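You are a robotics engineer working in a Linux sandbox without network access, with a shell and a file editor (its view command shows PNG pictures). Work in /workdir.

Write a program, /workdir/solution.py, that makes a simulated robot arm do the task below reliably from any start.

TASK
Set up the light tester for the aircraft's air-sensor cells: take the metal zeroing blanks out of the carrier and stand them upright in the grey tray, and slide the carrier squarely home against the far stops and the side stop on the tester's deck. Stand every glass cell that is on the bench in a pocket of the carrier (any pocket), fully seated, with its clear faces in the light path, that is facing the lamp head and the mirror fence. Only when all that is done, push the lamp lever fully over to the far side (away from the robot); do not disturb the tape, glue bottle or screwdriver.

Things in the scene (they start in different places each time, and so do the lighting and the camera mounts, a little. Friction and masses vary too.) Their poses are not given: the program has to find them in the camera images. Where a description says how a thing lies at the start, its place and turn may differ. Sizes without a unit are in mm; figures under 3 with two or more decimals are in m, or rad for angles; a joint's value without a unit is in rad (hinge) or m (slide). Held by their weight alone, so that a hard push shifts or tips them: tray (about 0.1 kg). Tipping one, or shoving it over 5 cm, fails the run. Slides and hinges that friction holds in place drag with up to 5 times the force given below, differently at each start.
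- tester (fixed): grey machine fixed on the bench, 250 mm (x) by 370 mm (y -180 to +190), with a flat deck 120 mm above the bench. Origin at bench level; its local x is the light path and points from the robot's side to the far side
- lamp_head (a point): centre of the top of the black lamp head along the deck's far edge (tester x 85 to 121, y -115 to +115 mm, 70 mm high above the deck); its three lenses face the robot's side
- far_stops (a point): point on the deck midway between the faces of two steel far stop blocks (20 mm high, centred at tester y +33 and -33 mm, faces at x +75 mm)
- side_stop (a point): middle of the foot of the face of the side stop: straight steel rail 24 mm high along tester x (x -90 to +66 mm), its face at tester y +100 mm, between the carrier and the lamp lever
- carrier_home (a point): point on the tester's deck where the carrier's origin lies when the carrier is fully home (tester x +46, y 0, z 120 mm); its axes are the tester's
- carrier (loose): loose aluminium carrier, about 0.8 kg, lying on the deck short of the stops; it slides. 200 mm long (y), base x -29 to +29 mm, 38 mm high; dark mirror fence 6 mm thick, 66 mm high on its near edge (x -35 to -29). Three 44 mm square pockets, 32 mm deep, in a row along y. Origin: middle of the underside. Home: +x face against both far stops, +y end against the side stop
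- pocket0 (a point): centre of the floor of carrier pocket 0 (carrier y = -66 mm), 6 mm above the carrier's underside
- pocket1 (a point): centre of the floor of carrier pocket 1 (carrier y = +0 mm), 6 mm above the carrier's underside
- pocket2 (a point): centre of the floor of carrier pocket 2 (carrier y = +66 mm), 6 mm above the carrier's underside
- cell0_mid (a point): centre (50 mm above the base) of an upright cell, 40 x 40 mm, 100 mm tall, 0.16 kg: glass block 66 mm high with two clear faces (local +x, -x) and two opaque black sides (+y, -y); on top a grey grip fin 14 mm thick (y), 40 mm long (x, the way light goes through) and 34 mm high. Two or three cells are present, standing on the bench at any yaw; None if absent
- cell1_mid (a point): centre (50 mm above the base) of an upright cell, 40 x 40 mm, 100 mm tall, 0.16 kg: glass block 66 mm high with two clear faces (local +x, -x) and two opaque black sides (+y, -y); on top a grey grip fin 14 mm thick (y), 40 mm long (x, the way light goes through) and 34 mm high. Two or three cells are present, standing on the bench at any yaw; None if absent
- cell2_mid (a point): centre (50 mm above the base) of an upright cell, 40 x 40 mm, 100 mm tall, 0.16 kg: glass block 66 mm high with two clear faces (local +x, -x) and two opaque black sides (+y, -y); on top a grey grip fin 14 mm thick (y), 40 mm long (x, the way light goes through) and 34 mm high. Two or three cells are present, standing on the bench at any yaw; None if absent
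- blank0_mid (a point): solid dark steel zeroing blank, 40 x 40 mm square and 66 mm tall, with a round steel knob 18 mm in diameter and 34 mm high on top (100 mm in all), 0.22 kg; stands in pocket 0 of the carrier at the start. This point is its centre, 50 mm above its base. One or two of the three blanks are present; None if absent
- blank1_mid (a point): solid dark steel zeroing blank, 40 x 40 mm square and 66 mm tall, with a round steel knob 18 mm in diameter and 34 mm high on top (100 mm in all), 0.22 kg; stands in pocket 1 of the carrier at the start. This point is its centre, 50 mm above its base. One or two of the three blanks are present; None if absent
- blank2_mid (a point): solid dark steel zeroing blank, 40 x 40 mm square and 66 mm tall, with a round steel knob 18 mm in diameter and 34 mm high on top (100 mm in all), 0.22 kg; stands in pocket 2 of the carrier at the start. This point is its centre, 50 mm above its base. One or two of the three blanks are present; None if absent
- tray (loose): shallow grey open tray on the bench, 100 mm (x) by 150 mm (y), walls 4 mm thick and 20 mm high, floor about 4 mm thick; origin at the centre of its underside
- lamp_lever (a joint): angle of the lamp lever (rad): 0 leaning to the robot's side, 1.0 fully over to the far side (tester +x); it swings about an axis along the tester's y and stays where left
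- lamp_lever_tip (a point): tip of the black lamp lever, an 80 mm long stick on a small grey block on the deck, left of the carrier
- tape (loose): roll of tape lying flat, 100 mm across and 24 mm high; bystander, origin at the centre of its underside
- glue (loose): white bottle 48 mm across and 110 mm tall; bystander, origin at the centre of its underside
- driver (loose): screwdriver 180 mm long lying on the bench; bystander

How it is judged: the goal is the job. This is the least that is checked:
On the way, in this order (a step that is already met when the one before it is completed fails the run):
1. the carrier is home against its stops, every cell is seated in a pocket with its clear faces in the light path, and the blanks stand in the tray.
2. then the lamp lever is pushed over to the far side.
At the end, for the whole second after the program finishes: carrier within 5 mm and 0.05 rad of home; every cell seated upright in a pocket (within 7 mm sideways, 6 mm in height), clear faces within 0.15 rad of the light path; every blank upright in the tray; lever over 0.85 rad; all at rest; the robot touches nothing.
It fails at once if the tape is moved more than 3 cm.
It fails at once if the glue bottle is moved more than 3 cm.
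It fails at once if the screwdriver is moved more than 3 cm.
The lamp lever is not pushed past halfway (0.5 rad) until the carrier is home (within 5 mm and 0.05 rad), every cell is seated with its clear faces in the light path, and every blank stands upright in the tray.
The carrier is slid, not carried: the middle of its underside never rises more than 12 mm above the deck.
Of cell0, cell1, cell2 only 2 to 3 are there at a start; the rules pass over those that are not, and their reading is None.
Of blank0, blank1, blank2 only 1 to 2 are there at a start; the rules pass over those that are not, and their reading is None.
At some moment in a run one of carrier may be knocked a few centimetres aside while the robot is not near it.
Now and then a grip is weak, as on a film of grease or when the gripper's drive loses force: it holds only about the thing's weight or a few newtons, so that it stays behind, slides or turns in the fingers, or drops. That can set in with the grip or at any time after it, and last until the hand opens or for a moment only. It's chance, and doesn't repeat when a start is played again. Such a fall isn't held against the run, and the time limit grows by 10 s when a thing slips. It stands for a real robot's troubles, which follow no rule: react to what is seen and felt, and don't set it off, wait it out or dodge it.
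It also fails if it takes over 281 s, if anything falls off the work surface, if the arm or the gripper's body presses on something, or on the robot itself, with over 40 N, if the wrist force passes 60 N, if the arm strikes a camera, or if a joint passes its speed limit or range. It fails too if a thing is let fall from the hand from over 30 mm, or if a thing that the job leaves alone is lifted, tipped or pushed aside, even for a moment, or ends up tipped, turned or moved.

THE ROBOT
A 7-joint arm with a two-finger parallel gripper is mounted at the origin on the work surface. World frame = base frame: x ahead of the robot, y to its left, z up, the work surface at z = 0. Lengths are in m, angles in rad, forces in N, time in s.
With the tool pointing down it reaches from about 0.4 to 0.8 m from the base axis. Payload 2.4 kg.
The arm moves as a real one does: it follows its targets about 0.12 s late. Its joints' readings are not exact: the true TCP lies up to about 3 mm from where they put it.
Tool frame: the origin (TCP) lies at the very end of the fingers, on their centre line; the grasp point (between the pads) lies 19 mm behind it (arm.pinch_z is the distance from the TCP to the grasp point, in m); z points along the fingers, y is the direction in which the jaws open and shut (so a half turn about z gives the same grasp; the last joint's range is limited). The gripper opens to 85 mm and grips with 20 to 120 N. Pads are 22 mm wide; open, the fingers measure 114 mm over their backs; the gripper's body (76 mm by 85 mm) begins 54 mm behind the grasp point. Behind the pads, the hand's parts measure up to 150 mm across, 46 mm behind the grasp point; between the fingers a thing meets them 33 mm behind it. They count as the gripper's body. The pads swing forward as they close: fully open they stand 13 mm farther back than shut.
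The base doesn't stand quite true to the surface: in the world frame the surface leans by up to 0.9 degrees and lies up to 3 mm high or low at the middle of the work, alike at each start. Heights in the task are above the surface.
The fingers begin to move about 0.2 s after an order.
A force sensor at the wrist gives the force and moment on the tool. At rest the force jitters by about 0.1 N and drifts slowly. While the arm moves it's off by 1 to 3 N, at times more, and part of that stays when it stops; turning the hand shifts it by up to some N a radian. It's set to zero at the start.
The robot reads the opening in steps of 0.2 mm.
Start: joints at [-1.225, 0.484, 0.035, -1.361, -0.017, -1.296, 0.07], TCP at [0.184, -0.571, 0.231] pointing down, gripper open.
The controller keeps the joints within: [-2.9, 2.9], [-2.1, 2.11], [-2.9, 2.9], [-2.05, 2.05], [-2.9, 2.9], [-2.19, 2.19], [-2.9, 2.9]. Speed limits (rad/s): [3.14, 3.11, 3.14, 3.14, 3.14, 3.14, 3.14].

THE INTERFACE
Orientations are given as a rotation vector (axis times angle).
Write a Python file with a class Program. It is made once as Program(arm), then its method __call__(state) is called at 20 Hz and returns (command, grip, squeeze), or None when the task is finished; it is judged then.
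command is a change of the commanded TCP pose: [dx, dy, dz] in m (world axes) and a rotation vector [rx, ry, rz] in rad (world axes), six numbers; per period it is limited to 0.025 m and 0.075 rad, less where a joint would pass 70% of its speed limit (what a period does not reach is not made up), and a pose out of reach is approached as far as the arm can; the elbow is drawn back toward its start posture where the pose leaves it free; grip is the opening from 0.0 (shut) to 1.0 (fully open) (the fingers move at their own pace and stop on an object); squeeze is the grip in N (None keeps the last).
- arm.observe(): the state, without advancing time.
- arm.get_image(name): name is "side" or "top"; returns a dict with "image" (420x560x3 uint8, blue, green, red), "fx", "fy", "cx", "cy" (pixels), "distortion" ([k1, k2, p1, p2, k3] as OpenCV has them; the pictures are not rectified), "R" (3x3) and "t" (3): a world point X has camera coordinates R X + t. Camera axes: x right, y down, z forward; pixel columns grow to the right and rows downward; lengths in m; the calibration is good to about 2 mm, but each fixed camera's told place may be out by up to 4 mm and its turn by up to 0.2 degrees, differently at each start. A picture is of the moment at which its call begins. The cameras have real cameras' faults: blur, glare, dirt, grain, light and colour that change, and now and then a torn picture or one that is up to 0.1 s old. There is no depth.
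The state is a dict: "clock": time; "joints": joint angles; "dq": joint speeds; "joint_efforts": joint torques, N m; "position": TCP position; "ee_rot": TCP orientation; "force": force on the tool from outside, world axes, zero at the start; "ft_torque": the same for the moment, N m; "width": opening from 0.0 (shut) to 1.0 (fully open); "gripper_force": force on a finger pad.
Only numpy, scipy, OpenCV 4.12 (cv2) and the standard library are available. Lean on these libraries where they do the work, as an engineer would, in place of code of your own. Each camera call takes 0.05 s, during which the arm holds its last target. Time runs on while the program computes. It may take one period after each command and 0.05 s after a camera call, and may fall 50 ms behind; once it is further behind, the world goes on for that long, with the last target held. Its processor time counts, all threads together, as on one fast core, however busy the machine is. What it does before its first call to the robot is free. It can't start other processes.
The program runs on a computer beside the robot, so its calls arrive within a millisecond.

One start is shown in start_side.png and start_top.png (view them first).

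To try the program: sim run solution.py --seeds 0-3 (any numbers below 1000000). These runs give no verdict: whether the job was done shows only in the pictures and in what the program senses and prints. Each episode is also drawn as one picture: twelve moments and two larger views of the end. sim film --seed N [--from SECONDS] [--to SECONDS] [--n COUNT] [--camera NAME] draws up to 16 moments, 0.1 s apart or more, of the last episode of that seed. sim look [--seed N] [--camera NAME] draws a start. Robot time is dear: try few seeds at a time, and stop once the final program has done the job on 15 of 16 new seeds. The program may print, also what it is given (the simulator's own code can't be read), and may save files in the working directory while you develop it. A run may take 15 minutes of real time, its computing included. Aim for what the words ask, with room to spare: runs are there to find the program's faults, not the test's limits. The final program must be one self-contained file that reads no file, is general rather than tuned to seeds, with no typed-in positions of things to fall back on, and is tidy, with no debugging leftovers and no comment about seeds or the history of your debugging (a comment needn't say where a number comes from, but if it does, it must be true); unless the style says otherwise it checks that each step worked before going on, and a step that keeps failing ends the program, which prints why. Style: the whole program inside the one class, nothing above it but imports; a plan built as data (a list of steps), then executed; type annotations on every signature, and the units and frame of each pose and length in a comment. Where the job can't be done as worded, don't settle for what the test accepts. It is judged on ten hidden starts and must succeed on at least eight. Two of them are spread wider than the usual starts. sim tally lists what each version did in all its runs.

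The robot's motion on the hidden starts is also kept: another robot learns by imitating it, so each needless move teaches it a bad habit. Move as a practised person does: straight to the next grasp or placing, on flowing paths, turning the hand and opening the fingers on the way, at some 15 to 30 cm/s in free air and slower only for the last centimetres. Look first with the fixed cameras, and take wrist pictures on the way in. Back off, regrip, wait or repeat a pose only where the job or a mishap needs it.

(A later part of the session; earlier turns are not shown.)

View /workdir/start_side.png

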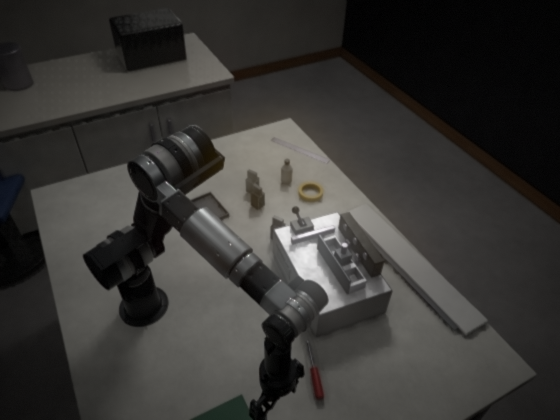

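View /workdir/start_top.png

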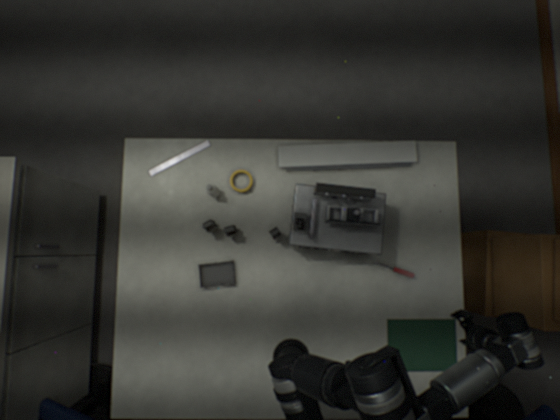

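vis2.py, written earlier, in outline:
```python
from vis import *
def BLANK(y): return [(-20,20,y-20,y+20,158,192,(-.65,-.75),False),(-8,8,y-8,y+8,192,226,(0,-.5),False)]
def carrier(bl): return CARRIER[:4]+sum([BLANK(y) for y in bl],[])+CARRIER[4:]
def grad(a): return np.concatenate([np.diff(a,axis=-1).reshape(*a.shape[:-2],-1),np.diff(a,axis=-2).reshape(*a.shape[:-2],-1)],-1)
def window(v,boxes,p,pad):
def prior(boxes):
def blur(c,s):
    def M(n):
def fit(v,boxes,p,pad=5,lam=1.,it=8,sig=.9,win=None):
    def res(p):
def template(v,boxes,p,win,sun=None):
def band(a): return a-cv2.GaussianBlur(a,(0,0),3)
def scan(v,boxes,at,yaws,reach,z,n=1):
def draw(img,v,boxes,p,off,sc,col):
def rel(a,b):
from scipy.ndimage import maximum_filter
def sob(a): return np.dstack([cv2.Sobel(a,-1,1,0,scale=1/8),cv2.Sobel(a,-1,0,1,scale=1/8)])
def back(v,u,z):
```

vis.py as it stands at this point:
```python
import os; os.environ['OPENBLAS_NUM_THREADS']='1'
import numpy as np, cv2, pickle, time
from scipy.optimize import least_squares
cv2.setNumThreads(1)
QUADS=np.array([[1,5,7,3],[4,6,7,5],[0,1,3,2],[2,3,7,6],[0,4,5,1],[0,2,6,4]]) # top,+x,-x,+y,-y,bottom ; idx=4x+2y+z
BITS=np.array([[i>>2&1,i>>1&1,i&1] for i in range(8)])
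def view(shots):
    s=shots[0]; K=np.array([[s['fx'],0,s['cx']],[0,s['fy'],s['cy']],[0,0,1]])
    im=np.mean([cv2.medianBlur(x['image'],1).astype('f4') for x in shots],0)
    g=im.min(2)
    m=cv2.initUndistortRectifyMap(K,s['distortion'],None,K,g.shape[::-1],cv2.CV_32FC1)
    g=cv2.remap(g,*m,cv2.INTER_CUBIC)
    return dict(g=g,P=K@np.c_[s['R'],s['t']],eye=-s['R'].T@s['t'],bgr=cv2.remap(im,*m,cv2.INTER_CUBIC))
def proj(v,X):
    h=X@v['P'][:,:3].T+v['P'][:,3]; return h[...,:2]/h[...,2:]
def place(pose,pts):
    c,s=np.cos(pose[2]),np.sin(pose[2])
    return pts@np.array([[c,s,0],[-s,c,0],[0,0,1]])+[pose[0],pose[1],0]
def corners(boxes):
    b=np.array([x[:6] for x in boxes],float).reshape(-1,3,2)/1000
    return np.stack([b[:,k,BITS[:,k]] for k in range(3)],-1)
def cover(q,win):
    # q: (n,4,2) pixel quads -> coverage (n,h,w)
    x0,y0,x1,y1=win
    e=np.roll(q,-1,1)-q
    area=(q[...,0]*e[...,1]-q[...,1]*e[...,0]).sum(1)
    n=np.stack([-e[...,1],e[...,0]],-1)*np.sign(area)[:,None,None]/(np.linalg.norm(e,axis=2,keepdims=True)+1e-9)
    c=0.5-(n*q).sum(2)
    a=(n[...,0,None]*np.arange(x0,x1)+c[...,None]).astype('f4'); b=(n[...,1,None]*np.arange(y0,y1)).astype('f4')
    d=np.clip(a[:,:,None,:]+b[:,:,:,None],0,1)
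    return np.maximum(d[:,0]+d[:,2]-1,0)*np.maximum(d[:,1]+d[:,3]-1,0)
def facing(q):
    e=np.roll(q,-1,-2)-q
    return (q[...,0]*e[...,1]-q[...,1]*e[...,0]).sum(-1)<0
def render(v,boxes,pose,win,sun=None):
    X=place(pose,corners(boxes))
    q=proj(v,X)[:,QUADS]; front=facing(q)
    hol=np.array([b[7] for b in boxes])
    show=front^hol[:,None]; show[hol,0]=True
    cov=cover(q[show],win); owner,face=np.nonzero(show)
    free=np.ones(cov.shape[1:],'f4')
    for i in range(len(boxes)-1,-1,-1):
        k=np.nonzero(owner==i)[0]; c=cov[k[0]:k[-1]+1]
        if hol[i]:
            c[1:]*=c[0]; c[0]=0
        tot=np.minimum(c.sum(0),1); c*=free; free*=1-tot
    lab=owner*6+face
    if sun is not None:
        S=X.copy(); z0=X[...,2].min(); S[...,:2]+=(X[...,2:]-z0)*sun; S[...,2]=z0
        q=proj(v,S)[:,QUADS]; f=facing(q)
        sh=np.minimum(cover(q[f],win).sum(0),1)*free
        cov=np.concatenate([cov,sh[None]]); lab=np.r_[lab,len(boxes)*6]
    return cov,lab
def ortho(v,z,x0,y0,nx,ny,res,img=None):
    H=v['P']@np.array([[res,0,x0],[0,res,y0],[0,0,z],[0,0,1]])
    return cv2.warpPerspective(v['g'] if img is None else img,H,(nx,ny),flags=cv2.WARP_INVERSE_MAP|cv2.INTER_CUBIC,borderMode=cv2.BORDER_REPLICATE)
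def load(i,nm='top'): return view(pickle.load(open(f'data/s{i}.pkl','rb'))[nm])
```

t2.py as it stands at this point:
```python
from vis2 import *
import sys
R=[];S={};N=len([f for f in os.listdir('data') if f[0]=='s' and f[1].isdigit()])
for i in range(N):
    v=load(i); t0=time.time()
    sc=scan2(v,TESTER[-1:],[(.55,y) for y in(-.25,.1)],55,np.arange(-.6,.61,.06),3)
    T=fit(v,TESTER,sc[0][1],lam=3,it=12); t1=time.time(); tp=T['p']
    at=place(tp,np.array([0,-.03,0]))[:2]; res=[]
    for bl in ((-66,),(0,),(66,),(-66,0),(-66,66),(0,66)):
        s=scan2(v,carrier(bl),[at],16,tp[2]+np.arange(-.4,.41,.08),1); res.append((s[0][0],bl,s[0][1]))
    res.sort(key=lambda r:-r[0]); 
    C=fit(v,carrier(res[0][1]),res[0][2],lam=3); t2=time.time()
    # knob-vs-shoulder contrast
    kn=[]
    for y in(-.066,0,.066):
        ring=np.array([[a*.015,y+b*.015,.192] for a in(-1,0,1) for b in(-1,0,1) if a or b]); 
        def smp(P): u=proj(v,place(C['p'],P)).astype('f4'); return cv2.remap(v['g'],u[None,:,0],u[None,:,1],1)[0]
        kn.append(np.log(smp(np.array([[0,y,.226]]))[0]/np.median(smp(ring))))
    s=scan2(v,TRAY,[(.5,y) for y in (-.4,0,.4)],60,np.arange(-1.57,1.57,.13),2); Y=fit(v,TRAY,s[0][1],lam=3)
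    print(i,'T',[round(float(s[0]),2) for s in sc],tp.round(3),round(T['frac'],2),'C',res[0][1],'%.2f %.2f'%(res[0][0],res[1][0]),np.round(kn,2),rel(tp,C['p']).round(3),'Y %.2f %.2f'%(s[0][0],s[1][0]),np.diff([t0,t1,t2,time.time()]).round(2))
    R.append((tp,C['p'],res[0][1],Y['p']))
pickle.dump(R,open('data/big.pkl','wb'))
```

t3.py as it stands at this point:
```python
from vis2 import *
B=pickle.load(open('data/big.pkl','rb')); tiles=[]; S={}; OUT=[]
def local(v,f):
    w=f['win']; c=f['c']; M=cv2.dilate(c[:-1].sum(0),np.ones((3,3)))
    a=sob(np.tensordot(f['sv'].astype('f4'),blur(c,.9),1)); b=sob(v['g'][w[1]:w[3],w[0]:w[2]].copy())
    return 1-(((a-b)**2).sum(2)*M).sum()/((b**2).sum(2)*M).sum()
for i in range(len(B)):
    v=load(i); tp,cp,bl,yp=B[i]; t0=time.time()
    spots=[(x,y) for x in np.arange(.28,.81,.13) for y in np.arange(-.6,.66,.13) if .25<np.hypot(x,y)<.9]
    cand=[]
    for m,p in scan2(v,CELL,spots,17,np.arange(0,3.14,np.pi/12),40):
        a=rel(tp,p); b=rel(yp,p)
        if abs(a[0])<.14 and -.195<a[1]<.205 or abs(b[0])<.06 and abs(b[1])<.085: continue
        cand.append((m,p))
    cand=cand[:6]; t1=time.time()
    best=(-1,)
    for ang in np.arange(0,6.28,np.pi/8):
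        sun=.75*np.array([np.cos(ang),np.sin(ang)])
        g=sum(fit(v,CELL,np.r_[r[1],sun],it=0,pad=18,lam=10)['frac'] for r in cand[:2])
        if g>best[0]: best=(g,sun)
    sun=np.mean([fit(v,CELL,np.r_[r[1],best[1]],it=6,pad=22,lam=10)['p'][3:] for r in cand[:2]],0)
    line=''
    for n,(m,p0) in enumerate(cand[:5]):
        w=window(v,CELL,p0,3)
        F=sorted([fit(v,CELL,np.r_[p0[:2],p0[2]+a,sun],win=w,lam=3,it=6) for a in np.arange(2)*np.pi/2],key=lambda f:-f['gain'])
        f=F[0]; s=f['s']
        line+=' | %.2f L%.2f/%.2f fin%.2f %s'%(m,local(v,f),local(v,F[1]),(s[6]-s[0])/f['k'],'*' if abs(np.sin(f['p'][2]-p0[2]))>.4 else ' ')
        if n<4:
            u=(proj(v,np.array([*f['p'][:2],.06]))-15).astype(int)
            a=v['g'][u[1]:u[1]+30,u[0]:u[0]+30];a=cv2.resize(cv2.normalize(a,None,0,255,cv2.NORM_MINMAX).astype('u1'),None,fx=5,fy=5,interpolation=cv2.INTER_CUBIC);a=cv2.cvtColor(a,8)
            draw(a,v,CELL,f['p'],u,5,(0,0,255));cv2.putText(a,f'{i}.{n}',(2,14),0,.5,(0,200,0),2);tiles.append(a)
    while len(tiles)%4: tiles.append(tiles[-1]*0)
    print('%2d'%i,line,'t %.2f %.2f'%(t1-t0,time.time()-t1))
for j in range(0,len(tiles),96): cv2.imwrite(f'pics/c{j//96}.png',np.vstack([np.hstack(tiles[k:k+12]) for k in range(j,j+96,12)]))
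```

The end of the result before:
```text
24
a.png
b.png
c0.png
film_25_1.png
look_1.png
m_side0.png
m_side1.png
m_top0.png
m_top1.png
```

```bash
cd /workdir; python3 - <<'E'
s=open('vis.py').read()
s=s.replace("S=X.copy(); z0=X[...,2].min();","S=np.concatenate([X]+v.get('casters',[])); z0=X[...,2].min(); X=S.copy();")
open('vis.py','w').write(s)
s=open('t2.py').read()
s=s.replace("    T=fit(v,TESTER,sc[0][1]","    sc=[(m+scan2(v,carrier(()),[place(p,np.array([0,-.03,0]))[:2]],16,p[2]+np.arange(-.3,.31,.1),1)[0][0],p) for m,p in sc]; sc.sort(key=lambda s:-s[0])\n    T=fit(v,TESTER,sc[0][1]").replace(".06),3)",".06),4)")
open('t2.py','w').write(s)
E
python3 t2.py | cut -c1-170
cat > t3.py <<'E'
from vis2 import *
import sys
B=pickle.load(open('data/big.pkl','rb')); tiles=[]; S={}; OUT=[]
GLUE=[(-23,23,-13,13,0,75,(-.1,-.2),False),(-13,13,-23,23,0,75,(-.1,-.2),False),(-19,19,-19,19,0,78,(-.1,-.2),False),(-9,9,-9,9,85,110,(-.45,-.45),False)]
def local(v,f):
    w=f['win']; c=f['c']; M=cv2.dilate(c[:-1].sum(0),np.ones((3,3)))
    A=np.tensordot(f['sv'].astype('f4'),blur(c,.9),1); Bi=v['g'][w[1]:w[3],w[0]:w[2]].copy()
    a=sob(A); b=sob(Bi); l=1-(((a-b)**2).sum(2)*M).sum()/((b**2).sum(2)*M).sum()
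    lap=lambda x:cv2.Laplacian(cv2.GaussianBlur(x,(0,0),.7),-1)
    a,b=lap(A),lap(Bi); M=c[:-1].sum(0)
    return l,(a*b*M).sum()/np.sqrt((a*a*M).sum()*(b*b*M).sum())
for i in range(len(B)):
    v=load(i); tp,cp,bl,yp=B[i]; t0=time.time(); v['casters']=[place(tp,corners([TESTER[0],TESTER[5],TESTER[7]]))]
    spots=[(x,y) for x in np.arange(.28,.81,.13) for y in np.arange(-.6,.66,.13) if .25<np.hypot(x,y)<.9]
    cand=[]
    for m,p in scan2(v,CELL,spots,17,np.arange(0,3.14,np.pi/12),60,apart=.012):
        a=rel(tp,p); b=rel(yp,p)
        if abs(a[0])<.15 and -.205<a[1]<.215 or abs(b[0])<.065 and abs(b[1])<.09: continue
        cand.append((m,p))
    cand=cand[:12]; t1=time.time()
    best=(-1,)
    for ang in np.arange(0,6.28,np.pi/8):
        sun=.75*np.array([np.cos(ang),np.sin(ang)])
        g=sum(fit(v,CELL,np.r_[r[1],sun],it=0,pad=18,lam=10)['frac'] for r in cand[:2])
        if g>best[0]: best=(g,sun)
    sun=fit(v,CELL,np.r_[cand[0][1],best[1]],it=8,pad=22,lam=10)['p'][3:]
    line=''; res=[]
    for m,p0 in cand:
        f=fit(v,CELL,np.r_[p0,sun],pad=3,lam=3,it=6); s=f['s']; l,h=local(v,f)
        res.append((m+h+min((s[6]-s[0])/abs(f['k']),.25),m,l,h,(s[6]-s[0])/f['k'],f['p']))
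    res.sort(key=lambda r:-r[0]); keep=[]
    for r in res:
        if all(np.hypot(*(r[-1]-k[-1])[:2])>.06 for k in keep): keep.append(r)
    for n,r in enumerate(keep[:4]):
        line+=' | %.2f m%.2f L%.2f H%.2f fin%5.2f'%r[:5]; p=r[-1]
        u=(proj(v,np.array([*p[:2],.06]))-15).astype(int)
        a=v['g'][u[1]:u[1]+30,u[0]:u[0]+30];a=cv2.resize(cv2.normalize(a,None,0,255,cv2.NORM_MINMAX).astype('u1'),None,fx=5,fy=5,interpolation=cv2.INTER_CUBIC);a=cv2.cvtColor(a,8)
        draw(a,v,CELL,p,u,5,(0,0,255));cv2.putText(a,f'{i}.{n} {r[0]:.2f}',(2,14),0,.5,(0,200,0),2);tiles.append(a)
    while len(tiles)%4: tiles.append(tiles[-1]*0)
    print('%2d'%i,line,'t %.2f'%(time.time()-t1),'ymin %.3f'%min(rel(tp,k[-1])[1] for k in keep[:2]))
for j in range(0,len(tiles),96): cv2.imwrite(f'pics/c{j//96}.png',np.vstack([np.hstack(tiles[k:k+12]) for k in range(j,j+96,12)]))
E
python3 t3.py
```

View /workdir/pics/c0.png

View /workdir/pics/c1.png

```text
0 T [1.4, 1.27, 1.11, 1.09] [ 0.501 -0.092 -0.196] 0.32 C (0, 66) 0.77 0.73 [-0.04  0.88  0.97] [ 0.013 -0.027  0.07 ] Y 0.80 0.51 [0.24 0.19 0.22]
1 T [1.59, 1.44, 1.26, 1.06] [ 0.545 -0.206  0.176] 0.31 C (-66,) 0.73 0.64 [ 0.77 -0.18 -0.16] [-0.    -0.042 -0.018] Y 0.91 0.50 [0.26 0.2  0.2 ]
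2 T [1.36, 1.18, 1.09, 1.03] [ 0.576 -0.216 -0.174] 0.44 C (-66,) 0.62 0.59 [ 0.89 -0.3  -0.34] [ 0.008 -0.035 -0.123] Y 1.00 0.59 [0.3  0.18 0.2 ]
3 T [1.31, 1.08, 0.88, 0.64] [ 0.596 -0.123 -0.17 ] 0.3 C (66,) 0.67 0.58 [-0.29 -0.2   1.03] [ 0.009 -0.046 -0.099] Y 0.94 0.59 [0.22 0.19 0.2 ]
4 T [1.32, 1.09, 1.0, 0.71] [ 0.511 -0.042  0.035] 0.34 C (-66,) 0.71 0.69 [0.96 0.05 0.12] [-0.007 -0.041 -0.093] Y 0.85 0.56 [0.25 0.18 0.21]
5 T [1.4, 1.15, 1.05, 0.98] [ 0.538 -0.132 -0.091] 0.42 C (-66, 0) 0.62 0.62 [ 0.91  0.94 -0.02] [-0.009 -0.042 -0.131] Y 0.97 0.60 [0.28 0.22 0.23]
6 T [1.34, 1.16, 1.14, 1.01] [ 0.523 -0.113 -0.11 ] 0.39 C (-66, 66) 0.70 0.62 [ 0.87 -0.33  1.  ] [-0.001 -0.027  0.102] Y 0.92 0.73 [0.26 0.23 0.22]
7 T [1.41, 1.27, 1.08, 1.0] [ 0.619 -0.146  0.109] 0.32 C (-66,) 0.74 0.64 [ 0.78 -0.23 -0.2 ] [ 0.011 -0.025  0.123] Y 0.89 0.52 [0.28 0.22 0.21]
8 T [1.23, 1.13, 1.11, 1.08] [ 0.555 -0.234 -0.047] 0.35 C (-66, 0) 0.63 0.58 [ 0.91  0.8  -0.32] [ 0.02  -0.037 -0.055] Y 0.87 0.56 [0.23 0.2  0.21]
9 T [1.27, 1.12, 0.93, 0.89] [ 0.492 -0.124  0.104] 0.27 C (0, 66) 0.61 0.57 [0.02 1.18 1.28] [ 0.015 -0.044 -0.028] Y 0.94 0.57 [0.24 0.21 0.21]
10 T [1.41, 1.22, 1.15, 0.9] [ 0.543  0.007 -0.125] 0.33 C (-66,) 0.67 0.62 [ 0.81 -0.19 -0.17] [ 0.    -0.046 -0.113] Y 0.98 0.51 [0.22 0.18 0.2 ]
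11 T [1.5, 1.2, 1.19, 1.03] [ 0.514 -0.077 -0.14 ] 0.3 C (-66, 66) 0.68 0.64 [0.8  0.22 0.8 ] [ 0.005 -0.048  0.109] Y 0.90 0.51 [0.21 0.18 0.2 ]
12 T [1.23, 1.16, 1.12, 1.08] [ 0.533 -0.087 -0.189] 0.39 C (66,) 0.60 0.55 [-0.09 -0.07  0.22] [-0.005 -0.027 -0.115] Y 0.91 0.52 [0.25 0.2  0.21]
13 T [1.54, 1.38, 1.35, 0.88] [ 0.501 -0.051 -0.098] 0.33 C (0,) 0.71 0.66 [-0.02  0.75  0.13] [-0.007 -0.027 -0.144] Y 0.83 0.51 [0.23 0.2  0.21]
14 T [1.14, 1.13, 1.02, 1.0] [ 0.337 -0.221  0.172] 0.09 C (66,) 0.39 0.39 [ 0.   -0.04  0.03] [ 0.052 -0.098  0.066] Y 0.96 0.53 [0.34 0.2  0.21]
15 T [1.41, 1.2, 1.03, 1.02] [ 0.537 -0.159 -0.173] 0.25 C (66,) 0.72 0.60 [-0.54 -0.46  0.82] [ 0.004 -0.051 -0.055] Y 1.00 0.54 [0.26 0.2  0.23]
16 T [1.46, 1.24, 1.14, 0.99] [ 0.515 -0.21  -0.065] 0.33 C (0, 66) 0.60 0.58 [-0.26  0.85  0.86] [ 0.008 -0.053  0.111] Y 0.95 0.56 [0.25 0.21 0.21]
17 T [1.39, 1.23, 1.13, 1.01] [ 0.549 -0.269 -0.055] 0.35 C (-66,) 0.69 0.60 [ 0.88  0.19 -0.1 ] [-0.002 -0.043  0.039] Y 0.99 0.52 [0.24 0.19 0.22]
18 T [1.17, 1.15, 1.14, 1.12] [ 0.647 -0.069  0.056] 0.09 C (-66,) 0.45 0.43 [ 0.93 -0.22  0.01] [-0.064 -0.008 -0.193] Y 0.83 0.59 [0.3  0.2  0.22]
19 T [1.31, 1.18, 0.89, 0.81] [ 0.544 -0.218  0.01 ] 0.3 C (66,) 0.55 0.47 [0.24 0.09 0.94] [ 0.002 -0.053  0.154] Y 0.95 0.54 [0.26 0.21 0.24]
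20 T [1.56, 1.45, 1.35, 0.99] [ 0.53  -0.025 -0.169] 0.43 C (-66,) 0.75 0.71 [ 0.66 -0.16  0.16] [-0.002 -0.032  0.007] Y 1.00 0.56 [0.26 0.2  0.23]
21 T [1.33, 1.2, 1.17, 0.95] [ 0.497 -0.212 -0.165] 0.39 C (66,) 0.67 0.57 [-0.03 -0.32  0.8 ] [ 0.01  -0.026 -0.127] Y 0.93 0.55 [0.25 0.2  0.21]
22 T [1.11, 1.02, 0.98, 0.84] [ 0.597 -0.155  0.059] 0.37 C (-66, 66) 0.64 0.56 [ 0.83 -0.37  0.77] [ 0.004 -0.025  0.105] Y 0.88 0.73 [0.25 0.2  0.22]
23 T [1.42, 1.17, 1.0, 0.77] [ 0.52  -0.066 -0.157] 0.38 C (0,) 0.73 0.64 [-0.46  0.74 -0.08] [ 0.008 -0.03  -0.089] Y 0.82 0.63 [0.25 0.19 0.21]
24 T [1.11, 1.02, 0.98, 0.71] [ 0.597 -0.105 -0.071] 0.26 C (-66, 0) 0.62 0.52 [ 0.86  0.92 -0.37] [ 0.019 -0.032 -0.086] Y 0.86 0.77 [0.25 0.19 0.2 ]
25 T [1.27, 1.16, 1.14, 1.03] [ 0.563 -0.096  0.087] 0.29 C (0,) 0.59 0.54 [-0.25  0.78 -0.12] [ 0.015 -0.036 -0.109] Y 0.96 0.64 [0.23 0.19 0.22]
26 T [1.37, 1.24, 1.16, 0.83] [ 0.551 -0.045 -0.002] 0.33 C (0, 66) 0.69 0.63 [-0.24  1.02  1.12] [ 0.008 -0.039 -0.113] Y 0.92 0.51 [0.29 0.21 0.22]
27 T [1.33, 1.11, 0.87, 0.81] [ 0.513 -0.219 -0.053] 0.27 C (0, 66) 0.75 0.66 [0.01 0.73 0.74] [-0.01  -0.051  0.074] Y 0.92 0.60 [0.3  0.2  0.22]
28 T [1.24, 1.07, 0.98, 0.86] [ 0.487 -0.171 -0.091] 0.38 C (0,) 0.73 0.69 [ 0.24  0.95 -0.03] [-0.005 -0.054 -0.036] Y 0.98 0.55 [0.28 0.21 0.23]
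29 T [1.55, 1.46, 1.31, 1.22] [ 0.582 -0.146  0.045] 0.4 C (-66,) 0.71 0.62 [ 0.99 -0.38 -0.4 ] [ 0.013 -0.027 -0.122] Y 0.94 0.51 [0.24 0.19 0.21]
30 T [1.24, 1.0, 1.0, 0.98] [ 0.536 -0.192 -0.183] 0.32 C (-66, 66) 0.62 0.54 [ 0.82 -0.17  0.89] [-0.009 -0.045  0.128] Y 0.88 0.80 [0.24 0.2  0.22]
31 T [1.13, 1.09, 1.08, 0.77] [ 0.556 -0.062 -0.017] 0.31 C (0,) 0.59 0.49 [-0.33  0.67 -0.18] [ 0.011 -0.054 -0.089] Y 0.93 0.53 [0.27 0.2  0.23]
32 T [1.36, 1.22, 1.17, 1.12] [ 0.54  -0.147 -0.076] 0.44 C (-66, 66) 0.80 0.71 [ 0.64 -0.23  0.68] [ 0.01  -0.025  0.065] Y 1.00 0.58 [0.29 0.2  0.22]
33 T [1.42, 1.2, 1.17, 1.12] [ 0.582 -0.15  -0.097] 0.37 C (0, 66) 0.63 0.61 [-0.25  0.7   0.71] [ 0.007 -0.043  0.014] Y 0.96 0.53 [0.28 0.24 0.23]
34 T [1.32, 1.16, 1.08, 1.03] [ 0.522 -0.099  0.066] 0.35 C (-66,) 0.65 0.58 [ 0.84 -0.26 -0.16] [ 0.004 -0.03   0.118] Y 0.93 0.55 [0.23 0.18 0.2 ]
35 T [1.33, 1.19, 0.87, 0.76] [ 0.608 -0.061  0.19 ] 0.23 C (-66,) 0.64 0.57 [ 0.75 -0.21 -0.22] [-0.006 -0.053  0.116] Y 0.96 0.55 [0.24 0.21 0.21]
36 T [1.39, 1.24, 1.17, 0.88] [ 0.527 -0.258 -0.043] 0.43 C (0, 66) 0.65 0.60 [0.31 0.58 0.62] [ 0.011 -0.04   0.113] Y 0.91 0.81 [0.23 0.19 0.2 ]
37 T [1.45, 1.34, 1.33, 0.97] [ 0.504 -0.162  0.087] 0.32 C (-66,) 0.72 0.65 [ 0.8  -0.01  0.  ] [ 0.001 -0.035 -0.134] Y 0.89 0.53 [0.24 0.18 0.21]
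38 T [1.15, 1.09, 0.95, 0.88] [ 0.552 -0.083  0.057] 0.31 C (-66, 66) 0.63 0.56 [ 0.81 -0.33  0.93] [ 0.018 -0.054 -0.011] Y 0.94 0.62 [0.23 0.19 0.22]
39 T [1.19, 1.04, 1.02, 1.01] [ 0.592 -0.091 -0.06 ] 0.2 C (-66, 0) 0.67 0.58 [ 0.72  0.53 -0.08] [ 0.004 -0.029 -0.11 ] Y 1.01 0.56 [0.22 0.19 0.21]
40 T [1.57, 1.36, 1.06, 0.79] [ 0.554 -0.102 -0.176] 0.43 C (0,) 0.72 0.68 [-0.17  0.86  0.08] [ 0.01  -0.026 -0.048] Y 0.93 0.55 [0.24 0.2  0.22]
41 T [1.36, 1.11, 0.77, 0.76] [ 0.515 -0.125  0.128] 0.36 C (0, 66) 0.68 0.63 [-0.21  0.51  0.58] [ 0.014 -0.045  0.03 ] Y 1.00 0.61 [0.23 0.2  0.24]
42 T [1.25, 0.99, 0.97, 0.8] [ 0.56  -0.183  0.078] 0.31 C (-66, 66) 0.65 0.56 [ 0.57 -0.09  0.66] [-0.008 -0.026  0.076] Y 0.90 0.75 [0.26 0.21 0.24]
43 T [1.52, 1.36, 1.19, 0.93] [ 0.565 -0.237  0.134] 0.37 C (-66,) 0.69 0.61 [ 0.96  0.02 -0.13] [ 0.007 -0.048 -0.06 ] Y 1.00 0.52 [0.26 0.21 0.22]
44 T [1.46, 1.23, 1.21, 1.15] [ 0.525 -0.085  0.126] 0.34 C (66,) 0.69 0.59 [-0.12 -0.27  0.73] [ 0.005 -0.03   0.021] Y 0.76 0.56 [0.24 0.22 0.22]
45 T [1.22, 1.2, 0.89, 0.83] [ 0.332 -0.302  0.204] 0.06 C (66,) 0.41 0.41 [-0.01 -0.02  0.01] [-0.007 -0.042 -0.3  ] Y 0.90 0.52 [0.4  0.2  0.24]
46 T [1.25, 1.15, 1.14, 0.93] [ 0.559 -0.167  0.054] 0.29 C (0,) 0.65 0.54 [ 0.16  1.22 -0.39] [ 0.017 -0.052  0.077] Y 0.82 0.55 [0.26 0.2  0.21]
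47 T [1.29, 1.05, 1.02, 0.94] [ 0.496 -0.113 -0.157] 0.37 C (-66, 0) 0.69 0.67 [ 1.02  1.11 -0.06] [ 0.019 -0.045  0.117] Y 0.85 0.54 [0.25 0.21 0.21]
 0  | 2.08 m0.87 L0.95 H0.97 fin 0.33 | 2.05 m0.87 L0.92 H0.93 fin 0.32 | 2.05 m0.85 L0.94 H0.95 fin 0.41 | 1.65 m0.62 L0.43 H0.81 fin 0.21 t 0.26 ymin 0.295
 1  | 2.09 m0.90 L0.89 H0.94 fin 0.38 | 2.08 m0.89 L0.92 H0.94 fin 0.37 | 2.02 m0.88 L0.88 H0.89 fin 0.27 | 1.58 m0.71 L0.55 H0.62 fin 0.75 t 0.23 ymin 0.328
 2  | 2.11 m0.91 L0.94 H0.94 fin 0.26 | 2.09 m0.91 L0.92 H0.93 fin 0.28 | 1.74 m0.74 L0.59 H0.75 fin 0.29 | 1.58 m0.65 L0.48 H0.68 fin 1.22 t 0.24 ymin 0.440
 3  | 2.17 m0.98 L0.88 H0.94 fin 0.46 | 2.12 m0.93 L0.94 H0.93 fin 0.34 | 1.74 m0.80 L0.68 H0.69 fin 0.28 | 1.60 m0.71 L0.49 H0.64 fin 0.72 t 0.23 ymin 0.179
 4  | 2.14 m0.93 L0.94 H0.97 fin 0.42 | 2.07 m0.89 L0.88 H0.93 fin 0.52 | 2.05 m0.89 L0.89 H0.91 fin 0.50 | 1.67 m0.79 L0.76 H0.63 fin 0.38 t 0.26 ymin 0.259
 5  | 2.11 m0.92 L0.93 H0.93 fin 0.33 | 2.05 m0.91 L0.90 H0.91 fin 0.24 | 1.63 m0.62 L0.53 H0.75 fin 0.30 | 1.61 m0.67 L0.52 H0.69 fin 0.66 t 0.27 ymin 0.369
 6  | 2.09 m0.92 L0.91 H0.91 fin 0.31 | 2.04 m0.89 L0.90 H0.90 fin 0.39 | 2.04 m0.91 L0.91 H0.88 fin 0.33 | 1.49 m0.76 L0.68 H0.55 fin 0.18 t 0.27 ymin 0.347
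 7  | 2.02 m0.89 L0.83 H0.88 fin 0.47 | 1.94 m0.90 L0.82 H0.79 fin 0.48 | 1.64 m0.66 L0.49 H0.73 fin 0.28 | 1.45 m0.66 L0.41 H0.53 fin 0.62 t 0.27 ymin 0.362
 8  | 2.14 m0.98 L0.94 H0.91 fin 0.31 | 2.10 m0.91 L0.94 H0.93 fin 0.30 | 2.08 m0.91 L0.91 H0.92 fin 0.38 | 1.63 m0.63 L0.51 H0.76 fin 0.84 t 0.27 ymin 0.459
 9  | 2.08 m0.92 L0.87 H0.91 fin 0.45 | 1.98 m0.80 L0.84 H0.94 fin 0.71 | 1.56 m0.76 L0.69 H0.64 fin 0.16 | 1.38 m0.69 L0.46 H0.44 fin 0.74 t 0.27 ymin 0.228
10  | 2.12 m0.94 L0.91 H0.93 fin 0.38 | 1.97 m0.90 L0.77 H0.82 fin 0.44 | 1.77 m0.81 L0.62 H0.71 fin 0.28 | 1.71 m0.74 L0.60 H0.72 fin 0.28 t 0.28 ymin 0.209
11  | 2.11 m0.95 L0.93 H0.91 fin 0.34 | 2.00 m0.87 L0.78 H0.88 fin 0.57 | 1.75 m0.61 L0.60 H0.89 fin 0.81 | 1.62 m0.59 L0.58 H0.78 fin 1.02 t 0.25 ymin 0.288
12  | 2.09 m0.90 L0.87 H0.93 fin 0.58 | 1.95 m0.87 L0.77 H0.84 fin 0.35 | 1.92 m0.91 L0.88 H0.84 fin 0.17 | 1.77 m0.65 L0.65 H0.87 fin 0.40 t 0.25 ymin 0.249
13  | 2.04 m0.89 L0.88 H0.90 fin 0.40 | 2.03 m0.90 L0.86 H0.88 fin 0.38 | 1.74 m0.69 L0.52 H0.84 fin 0.20 | 1.50 m0.63 L0.50 H0.62 fin 0.85 t 0.27 ymin 0.253
14  | 2.06 m0.89 L0.90 H0.91 fin 0.43 | 2.03 m0.86 L0.94 H0.94 fin 0.22 | 1.70 m0.82 L0.62 H0.73 fin 0.14 | 1.69 m0.71 L0.65 H0.73 fin 0.56 t 0.25 ymin 0.306
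15  | 2.13 m0.94 L0.93 H0.94 fin 0.34 | 2.09 m0.90 L0.93 H0.95 fin 0.32 | 1.58 m0.62 L0.61 H0.71 fin 1.05 | 1.43 m0.59 L0.52 H0.77 fin 0.07 t 0.25 ymin 0.313
16  | 2.13 m0.95 L0.93 H0.93 fin 0.41 | 1.89 m0.77 L0.68 H0.87 fin 0.46 | 1.60 m0.67 L0.45 H0.68 fin 0.80 | 1.47 m0.68 L0.47 H0.62 fin 0.18 t 0.26 ymin 0.293
17  | 2.12 m0.94 L0.94 H0.93 fin 0.30 | 2.06 m0.89 L0.94 H0.92 fin 0.34 | 2.04 m0.87 L0.90 H0.92 fin 0.37 | 1.55 m0.64 L0.64 H0.72 fin 0.19 t 0.25 ymin 0.568
18  | 2.06 m0.88 L0.92 H0.93 fin 0.40 | 2.00 m0.85 L0.81 H0.90 fin 0.45 | 1.79 m0.76 L0.60 H0.78 fin 0.32 | 1.59 m0.57 L0.52 H0.76 fin 0.56 t 0.25 ymin 0.281
19  | 2.13 m0.94 L0.93 H0.95 fin 0.31 | 2.12 m0.95 L0.90 H0.91 fin 0.37 | 1.56 m0.74 L0.51 H0.57 fin 0.33 | 1.54 m0.79 L0.69 H0.58 fin 0.16 t 0.25 ymin 0.357
20  | 2.03 m0.91 L0.93 H0.90 fin 0.22 | 1.99 m0.83 L0.87 H0.92 fin 0.38 | 1.63 m0.66 L0.53 H0.87 fin 0.10 | 1.56 m0.60 L0.44 H0.84 fin 0.12 t 0.25 ymin 0.291
21  | 2.13 m0.96 L0.91 H0.92 fin 0.32 | 2.06 m0.92 L0.80 H0.89 fin 0.41 | 1.47 m0.70 L0.47 H0.52 fin 0.76 | 1.45 m0.82 L0.78 H0.70 fin-0.07 t 0.24 ymin 0.338
22  | 2.08 m0.92 L0.91 H0.91 fin 0.33 | 2.01 m0.90 L0.91 H0.86 fin 0.36 | 1.84 m0.81 L0.69 H0.78 fin 0.40 | 1.66 m0.57 L0.55 H0.84 fin 0.83 t 0.25 ymin 0.337
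23  | 2.07 m0.90 L0.87 H0.92 fin 0.50 | 1.99 m0.82 L0.92 H0.93 fin 0.26 | 1.96 m0.81 L0.83 H0.91 fin 0.35 | 1.46 m0.68 L0.55 H0.53 fin 0.66 t 0.29 ymin 0.346
24  | 2.17 m0.96 L0.95 H0.95 fin 0.43 | 2.15 m0.96 L0.95 H0.94 fin 0.33 | 1.61 m0.62 L0.68 H0.88 fin 0.10 | 1.59 m0.71 L0.67 H0.63 fin 0.58 t 0.28 ymin 0.265
25  | 2.12 m0.93 L0.92 H0.94 fin 0.39 | 2.10 m0.91 L0.93 H0.94 fin 0.30 | 2.10 m0.93 L0.89 H0.92 fin 0.29 | 1.72 m0.68 L0.70 H0.83 fin 0.22 t 0.26 ymin 0.281
26  | 2.04 m0.88 L0.88 H0.91 fin 0.45 | 2.02 m0.90 L0.86 H0.87 fin 0.39 | 1.77 m0.76 L0.48 H0.79 fin 0.22 | 1.70 m0.84 L0.62 H0.61 fin 0.61 t 0.28 ymin 0.290
27  | 2.15 m0.94 L0.94 H0.96 fin 0.47 | 1.96 m0.88 L0.83 H0.83 fin 0.49 | 1.55 m0.64 L0.53 H0.67 fin 2.11 | 1.51 m0.67 L0.45 H0.74 fin 0.11 t 0.25 ymin 0.329
28  | 2.14 m0.94 L0.93 H0.95 fin 0.33 | 2.09 m0.91 L0.94 H0.94 fin 0.24 | 1.90 m0.87 L0.72 H0.78 fin 0.41 | 1.51 m0.64 L0.59 H0.74 fin 0.14 t 0.27 ymin 0.303
29  | 2.08 m0.93 L0.92 H0.90 fin 0.28 | 1.96 m0.80 L0.80 H0.91 fin 0.48 | 1.48 m0.57 L0.40 H0.66 fin 0.38 | 1.47 m0.55 L0.42 H0.67 fin 0.68 t 0.26 ymin 0.300
30  | 2.09 m0.88 L0.94 H0.97 fin 0.41 | 1.51 m0.64 L0.32 H0.76 fin 0.11 | 1.50 m0.62 L0.48 H0.63 fin 1.81 | 1.43 m0.62 L0.44 H0.57 fin 0.51 t 0.26 ymin 0.214
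31  | 2.14 m0.94 L0.93 H0.94 fin 0.43 | 2.12 m0.92 L0.95 H0.95 fin 0.37 | 2.09 m0.93 L0.92 H0.92 fin 0.36 | 1.60 m0.81 L0.73 H0.72 fin 0.07 t 0.28 ymin 0.301
32  | 2.14 m0.94 L0.95 H0.96 fin 0.25 | 1.81 m0.92 L0.71 H0.64 fin 0.29 | 1.71 m0.76 L0.53 H0.73 fin 0.21 | 1.45 m0.56 L0.57 H0.64 fin 0.99 t 0.25 ymin 0.433
33  | 2.06 m0.85 L0.93 H0.96 fin 0.32 | 2.05 m0.89 L0.85 H0.91 fin 0.34 | 1.53 m0.68 L0.46 H0.60 fin 0.58 | 1.51 m0.71 L0.57 H0.56 fin 0.25 t 0.23 ymin 0.214
34  | 2.18 m0.99 L0.94 H0.94 fin 0.35 | 2.05 m0.85 L0.88 H0.95 fin 0.32 | 1.59 m0.60 L0.51 H0.74 fin 2.37 | 1.52 m0.68 L0.45 H0.61 fin 0.22 t 0.24 ymin 0.274
35  | 2.12 m0.94 L0.92 H0.93 fin 0.32 | 2.09 m0.91 L0.92 H0.93 fin 0.33 | 1.71 m0.63 L0.61 H0.82 fin 0.43 | 1.67 m0.77 L0.49 H0.65 fin 0.36 t 0.24 ymin 0.313
36  | 2.14 m0.95 L0.90 H0.95 fin 0.29 | 2.05 m0.88 L0.90 H0.92 fin 0.32 | 1.57 m0.61 L0.84 H0.88 fin 0.08 | 1.57 m0.60 L0.49 H0.72 fin 2.26 t 0.24 ymin 0.389
37  | 2.02 m0.88 L0.87 H0.89 fin 0.49 | 2.00 m0.88 L0.85 H0.87 fin 0.47 | 1.98 m0.89 L0.81 H0.84 fin 0.35 | 1.62 m0.73 L0.40 H0.66 fin 0.23 t 0.26 ymin 0.287
38  | 2.12 m0.94 L0.88 H0.93 fin 0.32 | 2.08 m0.93 L0.93 H0.89 fin 0.25 | 2.07 m0.89 L0.86 H0.93 fin 0.48 | 1.58 m0.69 L0.63 H0.64 fin 0.57 t 0.26 ymin 0.323
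39  | 2.15 m0.95 L0.92 H0.94 fin 0.30 | 1.99 m0.79 L0.91 H0.95 fin 0.28 | 1.49 m0.60 L0.48 H0.64 fin 1.74 | 1.44 m0.68 L0.54 H0.66 fin 0.10 t 0.26 ymin 0.269
40  | 2.03 m0.90 L0.89 H0.88 fin 0.37 | 2.03 m0.87 L0.87 H0.91 fin 0.29 | 2.02 m0.93 L0.90 H0.84 fin 0.39 | 1.76 m0.70 L0.54 H0.81 fin 0.24 t 0.26 ymin 0.295
41  | 2.10 m0.93 L0.91 H0.92 fin 0.35 | 2.10 m0.93 L0.94 H0.94 fin 0.23 | 2.06 m0.89 L0.88 H0.92 fin 0.34 | 1.48 m0.65 L0.66 H0.71 fin 0.12 t 0.23 ymin 0.259
42  | 2.11 m0.92 L0.88 H0.94 fin 0.42 | 2.11 m0.95 L0.93 H0.91 fin 0.37 | 1.65 m0.81 L0.65 H0.65 fin 0.19 | 1.57 m0.72 L0.57 H0.60 fin 0.36 t 0.25 ymin 0.282
43  | 2.12 m0.92 L0.92 H0.96 fin 0.46 | 2.06 m0.91 L0.88 H0.89 fin 0.34 | 1.65 m0.65 L0.59 H0.75 fin 0.35 | 1.58 m0.59 L0.48 H0.73 fin 0.85 t 0.26 ymin 0.466
44  | 2.11 m0.92 L0.92 H0.94 fin 0.46 | 2.03 m0.87 L0.90 H0.91 fin 0.45 | 1.51 m0.71 L0.53 H0.55 fin 0.27 | 1.44 m0.58 L0.48 H0.60 fin 0.44 t 0.25 ymin 0.265
45  | 2.15 m0.94 L0.94 H0.96 fin 0.45 | 2.14 m0.92 L0.95 H0.97 fin 0.43 | 2.11 m0.93 L0.92 H0.93 fin 0.42 | 1.74 m0.73 L0.57 H0.75 fin 0.71 t 0.24 ymin 0.492
46  | 2.13 m0.95 L0.91 H0.93 fin 0.41 | 1.96 m0.84 L0.84 H0.87 fin 0.31 | 1.61 m0.64 L0.56 H0.84 fin 0.14 | 1.49 m0.66 L0.64 H0.57 fin 0.61 t 0.26 ymin 0.422
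47  | 2.12 m0.92 L0.95 H0.95 fin 0.41 | 2.11 m0.92 L0.92 H0.94 fin 0.42 | 2.11 m0.90 L0.93 H0.96 fin 0.41 | 1.88 m0.84 L0.73 H0.79 fin 0.47 t 0.25 ymin 0.379
```

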